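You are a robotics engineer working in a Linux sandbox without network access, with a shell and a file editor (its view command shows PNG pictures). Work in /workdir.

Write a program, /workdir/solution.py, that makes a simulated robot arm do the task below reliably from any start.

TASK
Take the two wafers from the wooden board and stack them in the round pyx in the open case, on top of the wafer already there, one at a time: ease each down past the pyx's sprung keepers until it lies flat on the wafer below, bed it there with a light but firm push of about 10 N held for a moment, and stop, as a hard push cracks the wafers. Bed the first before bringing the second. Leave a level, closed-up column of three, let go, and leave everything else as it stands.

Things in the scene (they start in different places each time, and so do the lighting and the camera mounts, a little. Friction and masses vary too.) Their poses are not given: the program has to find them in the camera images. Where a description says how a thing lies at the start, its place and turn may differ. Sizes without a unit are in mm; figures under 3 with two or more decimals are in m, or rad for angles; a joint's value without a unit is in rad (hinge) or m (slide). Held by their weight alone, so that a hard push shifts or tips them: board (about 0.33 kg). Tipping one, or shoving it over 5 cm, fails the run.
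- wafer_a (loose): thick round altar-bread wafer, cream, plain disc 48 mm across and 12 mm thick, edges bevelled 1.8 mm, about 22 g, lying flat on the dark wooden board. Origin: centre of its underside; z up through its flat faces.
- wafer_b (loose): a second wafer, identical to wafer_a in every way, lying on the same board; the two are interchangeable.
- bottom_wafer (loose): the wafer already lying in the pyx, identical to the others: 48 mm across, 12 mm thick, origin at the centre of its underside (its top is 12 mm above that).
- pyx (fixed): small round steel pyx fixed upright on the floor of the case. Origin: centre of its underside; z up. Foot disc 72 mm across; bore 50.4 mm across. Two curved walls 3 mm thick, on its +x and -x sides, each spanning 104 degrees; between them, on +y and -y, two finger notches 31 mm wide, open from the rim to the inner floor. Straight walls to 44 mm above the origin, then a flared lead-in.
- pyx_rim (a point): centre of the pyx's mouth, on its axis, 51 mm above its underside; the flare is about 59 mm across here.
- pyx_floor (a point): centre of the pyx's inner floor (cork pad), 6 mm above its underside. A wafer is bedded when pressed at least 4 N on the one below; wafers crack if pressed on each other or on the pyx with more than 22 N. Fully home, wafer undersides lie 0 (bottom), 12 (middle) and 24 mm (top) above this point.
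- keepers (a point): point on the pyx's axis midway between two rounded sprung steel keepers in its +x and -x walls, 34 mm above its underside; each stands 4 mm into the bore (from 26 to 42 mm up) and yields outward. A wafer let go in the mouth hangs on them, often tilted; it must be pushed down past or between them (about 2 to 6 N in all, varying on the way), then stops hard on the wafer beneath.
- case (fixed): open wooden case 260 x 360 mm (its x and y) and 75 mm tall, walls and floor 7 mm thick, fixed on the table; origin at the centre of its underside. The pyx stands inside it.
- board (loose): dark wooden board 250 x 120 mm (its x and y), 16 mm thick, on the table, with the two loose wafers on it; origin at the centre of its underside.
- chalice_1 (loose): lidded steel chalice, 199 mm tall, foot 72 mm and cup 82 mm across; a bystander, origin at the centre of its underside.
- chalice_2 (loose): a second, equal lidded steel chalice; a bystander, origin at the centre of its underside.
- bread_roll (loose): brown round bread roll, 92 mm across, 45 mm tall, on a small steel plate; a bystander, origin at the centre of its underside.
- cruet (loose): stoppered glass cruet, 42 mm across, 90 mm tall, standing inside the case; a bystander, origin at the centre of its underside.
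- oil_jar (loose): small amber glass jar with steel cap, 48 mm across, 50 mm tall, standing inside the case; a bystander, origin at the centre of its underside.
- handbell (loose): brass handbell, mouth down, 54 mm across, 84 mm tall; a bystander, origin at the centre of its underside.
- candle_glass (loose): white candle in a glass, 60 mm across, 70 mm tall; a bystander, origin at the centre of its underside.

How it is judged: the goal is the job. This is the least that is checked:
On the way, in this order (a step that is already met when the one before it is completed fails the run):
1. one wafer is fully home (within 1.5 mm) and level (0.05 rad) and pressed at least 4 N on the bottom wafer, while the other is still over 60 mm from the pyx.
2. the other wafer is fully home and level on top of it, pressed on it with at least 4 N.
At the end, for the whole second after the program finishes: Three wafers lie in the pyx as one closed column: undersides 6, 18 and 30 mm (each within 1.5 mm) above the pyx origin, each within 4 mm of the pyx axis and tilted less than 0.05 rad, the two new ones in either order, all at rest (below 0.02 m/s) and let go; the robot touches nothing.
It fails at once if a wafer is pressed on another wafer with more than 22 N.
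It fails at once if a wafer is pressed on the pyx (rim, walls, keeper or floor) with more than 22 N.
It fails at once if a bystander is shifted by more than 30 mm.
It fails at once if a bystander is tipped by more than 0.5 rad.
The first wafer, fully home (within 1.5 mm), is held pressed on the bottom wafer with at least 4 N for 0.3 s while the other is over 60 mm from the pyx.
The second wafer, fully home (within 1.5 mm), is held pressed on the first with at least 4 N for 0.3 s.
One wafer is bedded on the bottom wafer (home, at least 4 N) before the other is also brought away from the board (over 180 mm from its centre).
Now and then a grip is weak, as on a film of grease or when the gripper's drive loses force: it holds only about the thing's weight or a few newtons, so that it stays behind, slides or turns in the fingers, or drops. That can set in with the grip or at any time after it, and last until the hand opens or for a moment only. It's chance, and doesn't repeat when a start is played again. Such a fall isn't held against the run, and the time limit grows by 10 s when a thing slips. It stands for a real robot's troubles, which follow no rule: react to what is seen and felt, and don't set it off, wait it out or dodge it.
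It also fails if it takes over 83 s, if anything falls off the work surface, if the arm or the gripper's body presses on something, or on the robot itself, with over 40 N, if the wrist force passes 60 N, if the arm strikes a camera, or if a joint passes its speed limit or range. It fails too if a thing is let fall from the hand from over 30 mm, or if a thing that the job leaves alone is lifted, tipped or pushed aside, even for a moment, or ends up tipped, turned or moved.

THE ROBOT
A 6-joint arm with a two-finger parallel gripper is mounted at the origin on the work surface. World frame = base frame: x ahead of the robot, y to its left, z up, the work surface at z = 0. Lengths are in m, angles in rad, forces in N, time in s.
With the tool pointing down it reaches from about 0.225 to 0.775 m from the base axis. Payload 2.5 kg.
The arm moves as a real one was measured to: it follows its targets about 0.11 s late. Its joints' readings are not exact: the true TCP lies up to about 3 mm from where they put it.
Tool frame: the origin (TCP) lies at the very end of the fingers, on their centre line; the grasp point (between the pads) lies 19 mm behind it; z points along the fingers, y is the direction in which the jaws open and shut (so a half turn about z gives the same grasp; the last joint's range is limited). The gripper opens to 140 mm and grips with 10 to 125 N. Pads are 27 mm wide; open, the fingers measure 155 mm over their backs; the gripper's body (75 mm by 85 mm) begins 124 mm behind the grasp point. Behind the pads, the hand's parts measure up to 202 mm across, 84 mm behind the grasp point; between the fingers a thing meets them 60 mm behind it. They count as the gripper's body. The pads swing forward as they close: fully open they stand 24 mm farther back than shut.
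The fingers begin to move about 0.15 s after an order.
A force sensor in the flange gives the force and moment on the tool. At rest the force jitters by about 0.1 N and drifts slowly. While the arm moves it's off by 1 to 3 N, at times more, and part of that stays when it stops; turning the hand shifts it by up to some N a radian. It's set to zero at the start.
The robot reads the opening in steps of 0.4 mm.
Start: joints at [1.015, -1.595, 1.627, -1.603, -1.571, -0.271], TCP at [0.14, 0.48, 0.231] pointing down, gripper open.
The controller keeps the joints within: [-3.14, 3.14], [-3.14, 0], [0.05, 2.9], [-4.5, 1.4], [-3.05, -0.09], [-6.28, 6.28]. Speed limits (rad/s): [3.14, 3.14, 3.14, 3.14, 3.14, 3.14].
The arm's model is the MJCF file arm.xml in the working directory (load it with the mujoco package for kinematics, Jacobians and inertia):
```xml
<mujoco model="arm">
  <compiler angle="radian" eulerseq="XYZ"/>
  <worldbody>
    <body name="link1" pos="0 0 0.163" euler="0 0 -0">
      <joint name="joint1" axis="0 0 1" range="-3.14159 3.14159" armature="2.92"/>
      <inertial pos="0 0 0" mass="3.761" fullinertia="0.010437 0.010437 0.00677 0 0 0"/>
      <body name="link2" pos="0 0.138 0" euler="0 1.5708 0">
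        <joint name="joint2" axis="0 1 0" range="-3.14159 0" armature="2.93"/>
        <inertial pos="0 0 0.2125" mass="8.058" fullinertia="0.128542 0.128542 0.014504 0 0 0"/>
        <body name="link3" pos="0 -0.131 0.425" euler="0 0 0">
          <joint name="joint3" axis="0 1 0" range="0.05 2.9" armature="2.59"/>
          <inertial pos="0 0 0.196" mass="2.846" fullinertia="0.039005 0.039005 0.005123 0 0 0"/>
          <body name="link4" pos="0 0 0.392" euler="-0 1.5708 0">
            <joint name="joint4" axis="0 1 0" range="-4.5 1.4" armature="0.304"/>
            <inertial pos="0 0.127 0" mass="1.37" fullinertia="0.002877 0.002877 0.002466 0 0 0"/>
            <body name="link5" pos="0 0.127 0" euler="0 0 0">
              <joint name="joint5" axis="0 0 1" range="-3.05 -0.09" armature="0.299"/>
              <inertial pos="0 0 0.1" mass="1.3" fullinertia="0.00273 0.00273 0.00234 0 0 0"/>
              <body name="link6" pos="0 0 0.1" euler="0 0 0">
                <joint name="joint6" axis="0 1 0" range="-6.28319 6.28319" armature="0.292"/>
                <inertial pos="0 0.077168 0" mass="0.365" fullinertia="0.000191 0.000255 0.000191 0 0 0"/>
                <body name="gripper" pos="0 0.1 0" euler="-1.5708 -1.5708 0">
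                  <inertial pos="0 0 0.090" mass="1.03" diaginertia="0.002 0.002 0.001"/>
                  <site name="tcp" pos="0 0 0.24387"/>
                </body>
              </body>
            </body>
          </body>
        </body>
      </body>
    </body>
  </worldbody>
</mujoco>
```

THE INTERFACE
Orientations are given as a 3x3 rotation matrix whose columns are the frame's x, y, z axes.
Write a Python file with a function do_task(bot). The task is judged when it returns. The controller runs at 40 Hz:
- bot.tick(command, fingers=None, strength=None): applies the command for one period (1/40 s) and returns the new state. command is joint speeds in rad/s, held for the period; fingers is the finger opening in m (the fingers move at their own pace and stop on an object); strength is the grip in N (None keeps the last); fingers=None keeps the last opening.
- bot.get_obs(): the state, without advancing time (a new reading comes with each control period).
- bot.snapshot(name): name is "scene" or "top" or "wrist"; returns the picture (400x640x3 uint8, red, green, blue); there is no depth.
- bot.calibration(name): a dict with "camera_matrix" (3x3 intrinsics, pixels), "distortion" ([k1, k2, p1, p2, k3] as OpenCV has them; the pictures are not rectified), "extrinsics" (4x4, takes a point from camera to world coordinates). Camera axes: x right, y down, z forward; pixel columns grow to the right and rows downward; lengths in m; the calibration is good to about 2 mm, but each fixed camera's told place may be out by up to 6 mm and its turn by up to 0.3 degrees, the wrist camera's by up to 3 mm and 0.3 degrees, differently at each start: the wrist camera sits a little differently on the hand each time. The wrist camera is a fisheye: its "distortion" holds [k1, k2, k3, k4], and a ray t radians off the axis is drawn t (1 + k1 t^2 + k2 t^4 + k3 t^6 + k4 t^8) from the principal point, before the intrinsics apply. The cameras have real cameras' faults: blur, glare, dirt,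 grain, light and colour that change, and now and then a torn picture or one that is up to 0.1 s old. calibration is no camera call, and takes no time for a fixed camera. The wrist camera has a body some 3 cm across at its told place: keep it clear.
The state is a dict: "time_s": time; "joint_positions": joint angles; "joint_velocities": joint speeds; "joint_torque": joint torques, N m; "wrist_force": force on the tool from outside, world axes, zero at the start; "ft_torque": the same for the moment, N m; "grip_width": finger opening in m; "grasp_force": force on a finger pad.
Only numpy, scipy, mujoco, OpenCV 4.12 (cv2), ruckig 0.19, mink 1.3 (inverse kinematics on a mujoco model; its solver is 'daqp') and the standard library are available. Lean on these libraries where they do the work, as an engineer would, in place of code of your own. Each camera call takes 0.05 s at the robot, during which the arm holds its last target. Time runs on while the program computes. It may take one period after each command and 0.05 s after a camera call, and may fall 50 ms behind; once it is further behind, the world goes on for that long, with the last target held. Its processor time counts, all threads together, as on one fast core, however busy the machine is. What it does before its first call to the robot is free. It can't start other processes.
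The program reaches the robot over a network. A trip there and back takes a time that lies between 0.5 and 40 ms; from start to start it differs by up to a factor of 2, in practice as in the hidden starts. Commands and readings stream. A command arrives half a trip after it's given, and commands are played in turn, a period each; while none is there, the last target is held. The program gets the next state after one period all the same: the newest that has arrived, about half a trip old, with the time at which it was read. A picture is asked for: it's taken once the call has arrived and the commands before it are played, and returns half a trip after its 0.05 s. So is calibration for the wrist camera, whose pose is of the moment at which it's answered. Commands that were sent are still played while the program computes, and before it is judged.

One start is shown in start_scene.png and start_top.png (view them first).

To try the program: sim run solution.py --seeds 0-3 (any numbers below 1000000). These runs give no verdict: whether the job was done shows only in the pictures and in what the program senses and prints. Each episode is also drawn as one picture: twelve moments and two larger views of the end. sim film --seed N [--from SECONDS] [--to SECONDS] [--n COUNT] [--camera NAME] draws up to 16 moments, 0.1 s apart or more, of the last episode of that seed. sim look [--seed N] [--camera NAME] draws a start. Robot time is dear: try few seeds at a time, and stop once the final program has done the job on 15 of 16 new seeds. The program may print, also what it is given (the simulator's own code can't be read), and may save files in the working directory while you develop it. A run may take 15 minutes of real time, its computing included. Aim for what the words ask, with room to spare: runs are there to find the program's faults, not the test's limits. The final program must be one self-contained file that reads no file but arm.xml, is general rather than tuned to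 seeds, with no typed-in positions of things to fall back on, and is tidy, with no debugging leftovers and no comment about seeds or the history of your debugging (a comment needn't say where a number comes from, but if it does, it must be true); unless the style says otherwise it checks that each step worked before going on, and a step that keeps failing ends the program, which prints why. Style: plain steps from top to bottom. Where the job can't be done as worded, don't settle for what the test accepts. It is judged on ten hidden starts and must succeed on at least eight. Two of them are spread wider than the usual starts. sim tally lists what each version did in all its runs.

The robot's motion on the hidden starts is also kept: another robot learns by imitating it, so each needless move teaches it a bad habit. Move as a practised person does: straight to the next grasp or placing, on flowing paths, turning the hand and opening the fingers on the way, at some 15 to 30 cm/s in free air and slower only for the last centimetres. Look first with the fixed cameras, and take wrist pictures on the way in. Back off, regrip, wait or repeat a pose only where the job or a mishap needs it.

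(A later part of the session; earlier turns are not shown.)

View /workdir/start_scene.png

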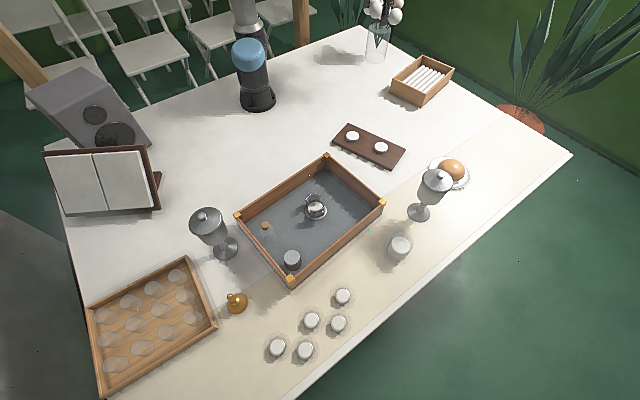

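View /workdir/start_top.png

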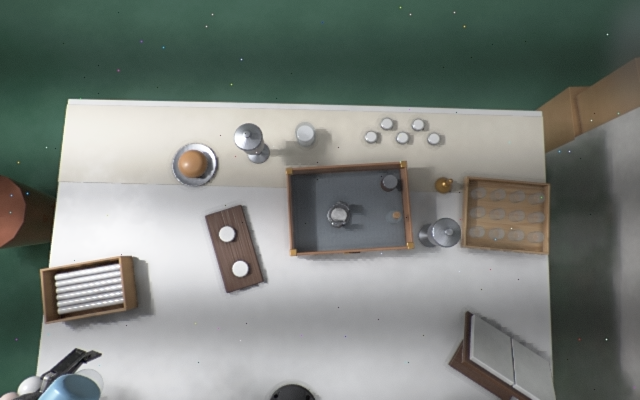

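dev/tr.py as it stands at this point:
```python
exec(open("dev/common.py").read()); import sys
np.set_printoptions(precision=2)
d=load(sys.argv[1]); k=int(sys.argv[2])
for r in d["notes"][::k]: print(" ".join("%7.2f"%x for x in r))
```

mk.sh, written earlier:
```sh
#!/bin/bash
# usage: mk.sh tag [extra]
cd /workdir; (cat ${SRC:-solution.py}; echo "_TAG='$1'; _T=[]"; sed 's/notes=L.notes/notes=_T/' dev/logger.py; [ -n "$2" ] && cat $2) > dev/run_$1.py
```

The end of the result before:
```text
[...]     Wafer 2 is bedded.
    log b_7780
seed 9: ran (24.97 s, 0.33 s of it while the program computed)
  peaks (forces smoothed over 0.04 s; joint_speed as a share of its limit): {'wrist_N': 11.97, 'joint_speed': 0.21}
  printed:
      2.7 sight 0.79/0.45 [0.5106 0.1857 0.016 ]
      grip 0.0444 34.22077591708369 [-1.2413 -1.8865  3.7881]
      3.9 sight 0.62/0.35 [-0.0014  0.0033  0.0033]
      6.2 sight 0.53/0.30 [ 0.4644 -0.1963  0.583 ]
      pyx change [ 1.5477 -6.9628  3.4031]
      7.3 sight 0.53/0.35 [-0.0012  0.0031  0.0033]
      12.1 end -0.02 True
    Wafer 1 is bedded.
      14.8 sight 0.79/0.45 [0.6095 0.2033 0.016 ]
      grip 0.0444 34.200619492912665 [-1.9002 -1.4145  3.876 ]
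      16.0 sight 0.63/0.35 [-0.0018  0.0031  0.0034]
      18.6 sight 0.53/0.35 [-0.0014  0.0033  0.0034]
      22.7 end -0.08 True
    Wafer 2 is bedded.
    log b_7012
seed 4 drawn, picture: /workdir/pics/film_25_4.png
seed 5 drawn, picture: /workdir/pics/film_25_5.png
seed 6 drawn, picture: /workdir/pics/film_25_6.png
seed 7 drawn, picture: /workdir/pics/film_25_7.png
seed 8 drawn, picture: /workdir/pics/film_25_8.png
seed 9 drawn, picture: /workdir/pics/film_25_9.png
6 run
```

```bash
cd /workdir; python dev/tr.py data/b_7766.pkl 4; sim film --seed 7 --from 18 --to 28.5 --n 12 --camera wrist
```

```text
   7.03   38.05   36.13   -0.07    0.06   -0.27  513.93 -118.69   44.40   34.59   -0.05
   7.13   36.54   34.62    0.18   -0.26    0.02  513.93 -118.69   44.40   34.59    0.02
   7.23   35.05   33.12   -0.12    0.47    0.22  513.93 -118.69   44.40   34.59    0.12
   7.33   33.54   31.62    0.41    0.65    0.54  513.93 -118.69   44.40   34.59    0.30
   7.43   32.04   30.12   -0.22    0.74    0.70  513.93 -118.69   44.40   34.59    0.30
   7.53   30.54   28.62   -0.43    0.57    0.40  513.93 -118.69   44.40   34.59    0.26
   7.63   29.03   27.12    0.04    0.60    0.39  513.93 -118.69   44.40   34.59    0.22
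   7.73   27.54   25.62    0.20    0.46    0.85  513.93 -118.69   44.40   34.59    0.31
   7.83   26.04   24.12    0.58    0.58    0.26  513.93 -118.69   44.40   34.59    0.17
   7.93   24.54   22.62    0.15    0.46   -0.28  513.93 -118.69   44.40   34.59    0.10
   8.03   23.05   21.12   -0.36    0.07    0.20  513.93 -118.69   44.40   34.59    0.06
   8.13   21.54   19.62   -0.00    0.30   -0.69  513.93 -118.69   44.40   34.60   -0.16
   8.23   20.16   18.12   -0.65    0.22    2.73  513.93 -118.69   44.40   34.84    0.79
   8.33   18.80   16.62   -0.72   -0.71    2.97  513.93 -118.69   44.40   34.83    1.97
   8.43   17.30   15.12   -0.42    0.71    3.15  513.93 -118.69   44.40   34.83    2.50
   8.53   15.77   13.62   -0.43   -0.10    2.75  513.93 -118.69   44.40   34.78    2.64
   8.63   14.21   12.12   -0.22   -0.61    1.79  513.93 -118.69   44.40   34.71    2.50
   8.73   12.67   10.62   -0.08   -0.07    1.07  513.93 -118.69   44.40   34.71    1.77
   8.83   11.16    9.26    0.06    0.50    0.96  513.93 -118.69   44.40   34.71    1.52
   8.93    9.75    8.09    0.23    0.27    1.10  513.93 -118.69   44.40   34.70    1.19
   9.03    8.54    7.08    0.16    0.93    1.27  513.93 -118.69   44.40   34.70    1.16
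   9.13    7.47    6.22    0.01    1.18    0.63  513.93 -118.69   44.40   34.69    1.04
   9.23    6.55    5.48   -0.20    0.83    0.41  513.93 -118.69   44.40   34.67    0.76
   9.33    5.75    4.85   -0.50    0.28    0.13  513.93 -118.69   44.40   34.65    0.41
   9.43    5.06    4.30   -0.56    0.59    0.17  513.93 -118.69   44.40   34.62    0.18
   9.53    4.46    3.83   -0.50    0.60    0.20  513.93 -118.69   44.40   34.60    0.14
   9.63    3.96    3.43   -0.20    1.22    0.13  513.93 -118.69   44.40   34.60    0.05
   9.73    3.53    3.09   -0.52    0.74   -0.18  513.93 -118.69   44.40   34.61    0.08
   9.83    3.14    2.78   -0.43    0.16   -0.44  513.93 -118.69   44.40   34.62   -0.20
   9.93    2.82    2.48   -0.25    0.51    0.02  513.93 -118.69   44.40   34.63   -0.18
  10.03    2.51    2.18    0.04    0.67   -0.28  513.93 -118.69   44.40   34.64   -0.24
  10.13    2.21    1.88   -0.10    0.70   -0.28  513.93 -118.69   44.40   34.63   -0.26
  10.23    1.91    1.58   -0.53    0.69   -0.85  513.93 -118.69   44.40   34.63   -0.56
  10.33    1.60    1.28   -0.24    0.61   -0.82  513.93 -118.69   44.40   34.64   -0.77
  10.43    1.29    0.98   -0.17    0.43   -0.86  513.93 -118.69   44.40   34.64   -0.85
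  10.53    0.98    0.68   -0.28    0.72   -0.93  513.93 -118.69   44.40   34.65   -0.92
  10.63    0.68    0.38    0.17    0.85   -0.84  513.93 -118.69   44.40   34.66   -0.92
  10.73    0.37    0.08   -0.38    0.63   -1.03  513.93 -118.69   44.40   34.66   -0.92
  10.83    0.08   -0.22   -0.44    0.73    0.32  513.93 -118.69   44.40   34.90   -0.92
  10.93   -0.03   -0.52   -1.88    2.26    5.59  513.91 -118.67   44.40   35.23   -0.92
  11.03   -0.09   -0.55   -2.59    2.94    8.93  513.86 -118.63   44.40   35.43   -0.92
  11.13   -0.10   -0.55   -2.64    2.55    8.85  513.80 -118.59   44.40   35.42   -0.92
  11.23   -0.09   -0.56   -1.88    2.94    8.55  513.74 -118.56   44.40   35.39   -0.92
  11.33   -0.09   -0.58   -1.74    2.15    8.64  513.71 -118.53   44.40   35.37   -0.92
  11.43   -0.09   -0.59   -1.63    1.96    8.35  513.68 -118.51   44.40   35.37   -0.92
  11.53   -0.09   -0.62   -1.51    2.05    8.29  513.66 -118.49   44.40   35.38   -0.92
  17.73   24.91   23.00    0.21   -0.62   -0.27  513.57 -118.94   46.80    5.77   -0.01
  17.83   23.42   21.50   -0.38    0.03   -0.44  513.57 -118.94   46.80    5.77   -0.16
  17.93   21.91   20.00   -0.18    1.19    0.40  513.57 -118.94   46.80    5.77   -0.10
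  18.03   20.41   18.50   -0.15   -0.06    0.84  513.57 -118.94   46.80    5.77    0.31
  18.13   18.91   17.00   -0.40   -0.21    0.39  513.57 -118.94   46.80    5.77    0.42
  18.23   17.41   15.50   -0.55   -0.31    0.35  513.57 -118.94   46.80    5.77    0.31
  18.33   15.90   14.00   -0.04   -0.76    0.33  513.57 -118.94   46.80    5.77    0.34
  18.43   14.40   12.50   -0.04   -0.27    0.59  513.57 -118.94   46.80    5.77    0.44
  18.53   12.92   11.00   -0.25    0.12    0.34  513.57 -118.94   46.80    5.77    0.34
  18.63   11.41    9.58   -0.17   -0.78    0.02  513.57 -118.94   46.80    5.77    0.32
  18.73    9.99    8.37   -0.35   -0.25    0.72  513.57 -118.94   46.80    5.73    0.32
  18.83    8.77    7.32    0.18   -0.16    1.24  513.57 -118.94   46.80    6.28    0.82
  18.93    7.68    6.43   -0.82   -0.55    1.42  513.57 -118.94   46.80    6.76    1.21
  19.03    6.74    5.66   -0.47   -0.76    0.78  513.57 -118.94   46.80    7.14    1.05
  19.13    5.95    5.00    0.06   -0.92    0.78  513.57 -118.94   46.80    6.25    0.78
  19.23    5.24    4.43    0.07   -0.51   -0.07  513.57 -118.94   47.20    5.78    0.42
  19.33    4.64    3.94    0.10   -0.16    0.43  513.57 -118.94   47.20    5.77    0.47
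  19.43    4.13    3.53   -0.10   -0.44    0.73  513.57 -118.94   47.20    5.77    0.57
  19.53    3.70    3.17    0.30    0.30    0.36  513.57 -118.94   47.20    5.77    0.46
  19.63    3.31    2.86   -0.06    0.37    0.38  513.57 -118.94   47.20    5.77    0.49
  19.73    2.99    2.56   -0.37    0.23    0.67  513.57 -118.94   47.20    5.77    0.49
  19.83    2.69    2.26   -0.06    0.29    0.34  513.57 -118.94   47.20    5.77    0.40
  19.93    2.39    1.96   -0.14    0.13    0.49  513.57 -118.94   47.20    5.77    0.37
  20.03    2.09    1.66   -0.45    0.10    0.77  513.57 -118.94   47.20    5.77    0.50
  20.13    1.79    1.36    0.13    0.18    0.77  513.57 -118.94   47.20    5.77    0.66
  20.23    1.49    1.06    0.16    0.38    1.42  513.57 -118.94   47.20    5.77    0.90
  20.33    1.18    0.76    0.41    0.35    0.68  513.57 -118.94   47.20    5.77    0.81
  20.43    0.89    0.46   -0.03    0.06    0.59  513.57 -118.94   47.20    5.77    0.78
  20.53    0.59    0.16   -0.09    0.09    1.18  513.57 -118.94   47.20    5.77    0.78
  20.63    0.29   -0.14    0.26    0.21    1.08  513.57 -118.94   44.80   36.09    0.78
  20.73    0.09   -0.44   -0.77    0.05    2.74  513.57 -118.94   44.80   35.63    0.78
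  20.83   -0.16   -0.74   -0.37    0.25    3.65  513.57 -118.94   44.80   35.68    0.78
  20.93   -0.42   -1.04   -0.24    0.41    3.81  513.57 -118.94   44.80   35.69    0.78
  21.03   -0.70   -1.34   -0.16    0.43    4.18  513.57 -118.94   44.80   35.70    0.78
  21.13   -0.99   -1.64   -0.43    0.39    4.05  513.57 -118.94   44.80   35.68    0.78
  23.13   14.29   13.00    0.18    0.16   -0.19  513.23 -120.36    0.00    0.00   -0.08
  23.23   13.29   12.00    0.42    0.50   -0.25  513.23 -120.36    0.00    0.00   -0.02
  23.33   12.29   11.00    0.10   -0.12   -0.61  513.23 -120.36    0.00    0.00   -0.36
  23.43   11.29   10.02   -0.13    0.33   -0.90  513.23 -120.36    0.00    0.00   -0.70
  23.53   10.31    9.17   -0.47    0.53   -1.33  513.23 -120.36    0.00    0.14   -0.77
  23.63    9.48    8.44    0.08    0.39    0.51  513.23 -120.36    0.00    1.09   -0.31
  23.73    8.83    7.81    0.59    0.27    1.86  513.23 -120.36    0.00    1.48    0.84
  23.83    8.22    7.27    0.89    0.13    2.08  513.23 -120.36    0.00    1.43    1.58
  23.93    7.65    6.80    0.19   -0.03    1.46  513.23 -120.36    0.00    1.30    1.61
  24.03    7.15    6.41   -0.06    0.17    0.96  513.23 -120.36    0.00    1.13    1.36
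  24.13    6.72    6.07    0.09    0.32    1.25  513.23 -120.36    0.00    0.99    1.21
  24.23    6.34    5.76    0.40    0.49    1.38  513.23 -120.36    0.00    1.08    1.15
  24.33    6.05    5.46    0.25    0.52    2.55  513.23 -120.36    0.00    1.40    1.58
  24.43    5.79    5.16    0.18    0.36    1.86  513.23 -120.36    0.00    1.40    1.89
  24.53    5.49    4.86   -0.21    0.14    2.05  513.23 -120.36    0.00    1.48    1.84
  24.63    5.18    4.56   -0.24    0.11    1.91  513.23 -120.36    0.00    1.27    1.89
  24.73    4.87    4.26   -0.43   -0.15    2.04  513.23 -120.36    0.00    1.16    2.03
  24.83    4.56    3.96    0.25    0.14    1.91  513.23 -120.36    0.00    1.20    2.00
  24.93    4.25    3.66    0.22   -0.18    2.21  513.23 -120.36    0.00    1.04    2.12
  25.03    3.93    3.36    0.60   -0.22    1.96  513.23 -120.36    0.00    0.93    2.00
  25.13    3.62    3.06    0.20   -0.55    2.05  513.23 -120.36    0.00    0.86    2.00
  25.23    3.31    2.76    0.41   -0.01    1.81  513.23 -120.36    0.00    0.87    2.00
  25.33    3.00    2.46    0.34    0.09    2.08  513.23 -120.36    0.00    0.77    2.00
  25.43    2.70    2.16    0.45   -0.18    2.20  513.23 -120.36    0.00    0.82    2.00
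  25.53    2.39    1.86    0.32    0.06    2.38  513.23 -120.36    0.00    0.62    2.00
  25.63    2.07    1.56    0.40   -0.42    2.56  513.23 -120.36    0.00    0.61    2.00
  25.73    1.77    1.26    0.37   -0.15    2.08  513.23 -120.36    0.00    0.64    2.00
  25.83    1.46    0.96    0.09    0.08    1.50  513.23 -120.36    0.00    0.69    2.00
  25.93    1.15    0.66    0.35   -0.10    1.33  513.23 -120.36    0.00    0.52    2.00
  26.03    0.87    0.36    0.21    0.24    1.69  513.23 -120.36    0.00    1.46    2.00
  26.13    0.72    0.10   -1.32    1.44    7.01  513.22 -120.36    0.00    4.05    2.00
  26.23    0.67    0.02   -2.92    2.65   10.52  513.17 -120.34    0.00    5.40    2.00
  26.33    0.66   -0.01   -2.88    2.74   11.06  513.10 -120.30    0.00    5.59    2.00
  26.43    0.66   -0.03   -2.95    2.61   11.29  513.04 -120.27    0.00    5.55    2.00
  26.53    0.65   -0.06   -2.68    2.34   11.04  512.99 -120.24    0.00    5.51    2.00
  26.63    0.65   -0.09   -2.28    2.12   11.34  512.94 -120.21    0.00    5.54    2.00
  26.73    0.66   -0.11   -2.23    2.08   11.03  512.91 -120.19    0.00    5.58    2.00
picture: /workdir/pics/part_0_7.png
```

View /workdir/pics/part_0_7.png

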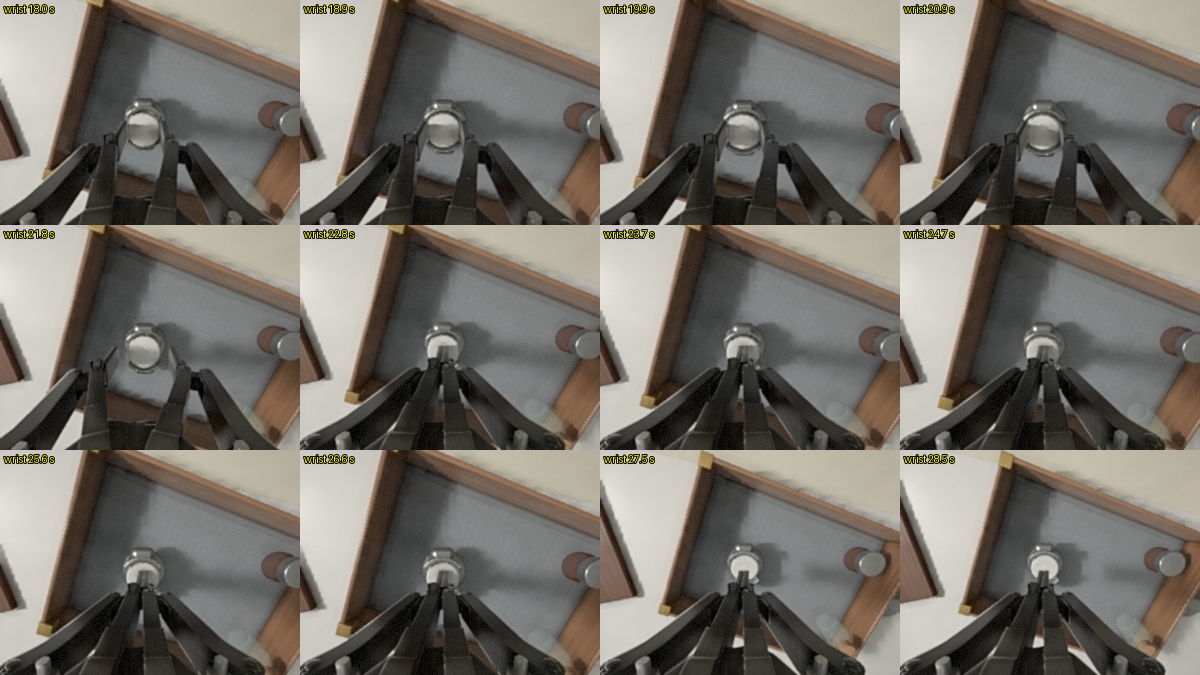

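```bash
cd /workdir; cat > dev/inject.py <<'E'

_PLAN={9377:("z",0.0005,1),5963:("d",0.03,1),8183:("d",0.10,1),5041:("d",0.24,2),4335:("low",0.072,1),7862:("d",0.06,2),7766:("d",0.13,1),7780:("d",0.30,1),7012:("d",0.30,2),8755:("low",0.055,2)}
_tick0=_Log.tick; _S=dict(n=0,p=None,left=0,done=False,was=False,far=False)
_M=mujoco.MjModel.from_xml_path("arm.xml"); _D=mujoco.MjData(_M)
def _tick(s,c,fingers=None,strength=None):
    kind,val,nth=_PLAN[int(s.pics[0][1].sum())%10000]
    o=s.b.get_obs(); _D.qpos[:]=o["joint_positions"]; mujoco.mj_kinematics(_M,_D); p=_D.site("tcp").xpos.copy()
    g=o["grasp_force"]>20
    if g and not _S["was"]: _S["n"]+=1; _S["p"]=p
    _S["was"]=g
    if g and _S["n"]==nth and not _S["done"]:
        d=np.linalg.norm((p-_S["p"])[:2])
        if (kind=="z" and p[2]-_S["p"][2]>-1) or (kind=="d" and d>val) or (kind=="low" and d>0.1 and p[2]<val):
            _S["done"]=True; _S["left"]=14 if kind=="z" else 6; print("INJECT",kind,val,round(o["time_s"],1),p)
    if _S["left"]>0:
        _S["left"]-=1; fingers=0.051
    return _tick0(s,c,fingers,strength)
_Log.tick=_tick
E
dev/mk.sh i dev/inject.py; sim run dev/run_i.py --seeds 1-6 | grep -v "grip 0\|drawn"
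```

```text
seed 1: ran (33.46 s, 0.42 s of it while the program computed)
  peaks (forces smoothed over 0.04 s; joint_speed as a share of its limit): {'wrist_N': 12.32, 'joint_speed': 0.21}
  printed:
      2.4 sight 0.78/0.45 [0.4964 0.3656 0.016 ]
    INJECT z 0.0005 3.4 [0.4965 0.3656 0.0192]
      3.6 sight 0.66/0.35 [-0.0027 -0.0003  0.0033]
    Wafer 1: the wafer slipped out of the fingers.
      4.8 sight 0.79/0.42 [0.4953 0.3651 0.016 ]
      5.4 sight 0.78/0.35 [0.4962 0.3654 0.016 ]
      8.2 sight 0.67/0.35 [-0.0024 -0.0002  0.0032]
      10.5 sight 0.47/0.30 [ 0.4434 -0.0152  0.1185]
      pyx change [ 1.7095 -4.4315  0.7895]
      11.6 sight 0.62/0.35 [-0.0025 -0.      0.0032]
      21.0 end 0.05 False
    Wafer 1 is bedded.
      23.5 sight 0.77/0.45 [0.5696 0.3328 0.016 ]
      24.7 sight 0.69/0.35 [-0.0023 -0.0001  0.0034]
      27.2 sight 0.64/0.35 [-0.0023 -0.0001  0.0034]
      31.2 end -0.02 True
    Wafer 2 is bedded.
    log i_9377
seed 2: ran (35.33 s, 0.72 s of it while the program computed)
  peaks (forces smoothed over 0.04 s; joint_speed as a share of its limit): {'wrist_N': 12.08, 'joint_speed': 0.56}
  printed:
      2.5 sight 0.71/0.45 [0.4519 0.213  0.016 ]
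      3.7 sight 0.53/0.35 [-0.0017  0.0026  0.0033]
    INJECT d 0.03 4.5 [0.4539 0.1811 0.1039]
    Wafer 1: the wafer slipped out of the fingers.
      5.4 sight 0.38/0.42 [0.4599 0.1029 0.    ]
      5.5 sight 0.32/0.42 [0.2536 0.0569 0.    ]
      5.7 sight 0.31/0.42 [0.5941 0.1599 0.016 ]
      7.1 sight 0.70/0.42 [0.4591 0.1033 0.    ]
      8.4 sight 0.67/0.35 [0.4604 0.1059 0.    ]
      11.4 sight 0.67/0.35 [-0.0008  0.0022  0.0031]
      13.1 sight 0.56/0.30 [ 0.4489 -0.0627 -0.6601]
      pyx change [-6.5062 -2.5725  4.179 ]
      14.2 sight 0.53/0.35 [-0.0013  0.0028  0.0031]
      23.6 end 0.05 False
    Wafer 1 is bedded.
      25.8 sight 0.78/0.45 [0.5527 0.1763 0.016 ]
      27.0 sight 0.54/0.35 [-0.0012  0.0026  0.0034]
      29.1 sight 0.53/0.35 [-0.0014  0.0025  0.0034]
      33.1 end 0.0 True
    Wafer 2 is bedded.
    log i_5963
seed 3: ran (40.83 s, 0.42 s of it while the program computed)
  peaks (forces smoothed over 0.04 s; joint_speed as a share of its limit): {'wrist_N': 11.45, 'joint_speed': 0.21}
  printed:
      2.4 sight 0.81/0.45 [0.44   0.2379 0.016 ]
      3.6 sight 0.60/0.35 [-0.0011  0.0015  0.0034]
    INJECT d 0.1 4.7 [0.4729 0.1374 0.105 ]
    Wafer 1: the wafer slipped out of the fingers.
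      5.6 sight 0.46/0.42 [0.5007 0.0598 0.    ]
      6.6 sight 0.70/0.35 [0.5016 0.0602 0.    ]
      9.6 sight 0.49/0.35 [-0.0011  0.0014  0.0031]
      11.3 sight 0.56/0.30 [ 0.5723 -0.1817 -0.3421]
      pyx change [-2.9701  0.3738 -1.601 ]
      12.4 sight 0.51/0.35 [-0.0014  0.0012  0.0031]
      21.6 end -1.03 False
    The wafer moved in the fingers; bedding it with the fingertips.
      28.5 pushed 0.62
    Wafer 1 is bedded.
      30.7 sight 0.78/0.45 [0.558  0.1828 0.016 ]
      31.9 sight 0.57/0.35 [-0.0016  0.0015  0.0034]
      34.4 sight 0.56/0.35 [-0.0016  0.0013  0.0034]
      38.6 end -0.1 True
    Wafer 2 is bedded.
    log i_8183
seed 4: ran (35.68 s, 0.32 s of it while the program computed)
  peaks (forces smoothed over 0.04 s; joint_speed as a share of its limit): {'wrist_N': 11.69, 'joint_speed': 0.33}
  printed:
      2.2 sight 0.76/0.45 [0.4584 0.3773 0.016 ]
      3.4 sight 0.58/0.35 [-0.0013  0.002   0.0034]
      5.6 sight 0.60/0.30 [ 0.58    0.0195 -0.5362]
      pyx change [ 5.1453 -2.0066 -0.7244]
      6.7 sight 0.60/0.35 [-0.0014  0.0016  0.0034]
      11.2 end -1.05 True
    The wafer moved in the fingers; bedding it with the fingertips.
      18.1 pushed 0.64
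    Wafer 1 is bedded.
      20.4 sight 0.75/0.45 [0.5373 0.4335 0.016 ]
      21.6 sight 0.60/0.35 [-0.0007  0.002   0.0034]
      24.3 sight 0.62/0.35 [-0.0009  0.0018  0.0034]
      28.0 end -1.06 True
    The wafer moved in the fingers; bedding it with the fingertips.
      33.7 pushed 0.6
    Wafer 2 is bedded.
    log i_5041
seed 5: ran (25.59 s, 0.33 s of it while the program computed)
  peaks (forces smoothed over 0.04 s; joint_speed as a share of its limit): {'wrist_N': 11.69, 'joint_speed': 0.34}
  printed:
      2.3 sight 0.83/0.45 [0.3915 0.3695 0.016 ]
      3.5 sight 0.65/0.35 [-0.0018  0.0025  0.0033]
      5.7 sight 0.63/0.30 [ 0.471  -0.0027 -0.5859]
      pyx change [ 3.2045 -3.3222  2.4292]
      6.8 sight 0.53/0.35 [-0.0011  0.0022  0.0033]
    INJECT low 0.072 6.8 [ 0.4737 -0.0016  0.0716]
    Wafer 1: the wafer slipped out of the fingers.
      13.3 pushed 0.7
    Wafer 1 is bedded.
      15.6 sight 0.82/0.45 [0.5248 0.3705 0.016 ]
      16.8 sight 0.65/0.35 [-0.0011  0.0025  0.0034]
      19.3 sight 0.55/0.35 [-0.001   0.0021  0.0034]
      23.3 end -0.01 True
    Wafer 2 is bedded.
    log i_4335
seed 6: ran (25.03 s, 0.33 s of it while the program computed)
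  peaks (forces smoothed over 0.04 s; joint_speed as a share of its limit): {'wrist_N': 10.82, 'joint_speed': 0.21}
  printed:
      2.3 sight 0.67/0.45 [0.4123 0.2535 0.016 ]
      3.5 sight 0.58/0.35 [-0.0014  0.002   0.0033]
      5.6 sight 0.50/0.30 [ 0.5962 -0.0541 -0.2237]
      pyx change [-1.5689 -2.4931  5.1848]
    INJECT d 0.06 6.3 [ 0.5975 -0.0506  0.0995]
      6.7 sight 0.43/0.35 [ 0.0042 -0.0033  0.0033]
    Wafer 1: the wafer slipped out of the fingers.
      12.9 pushed 0.61
    Wafer 1 is bedded.
      15.1 sight 0.74/0.45 [0.525  0.2746 0.016 ]
      16.3 sight 0.58/0.35 [-0.0007  0.0026  0.0034]
      18.6 sight 0.56/0.35 [-0.0012  0.002   0.0034]
      22.8 end -0.1 True
    Wafer 2 is bedded.
    log i_7862
6 run
```

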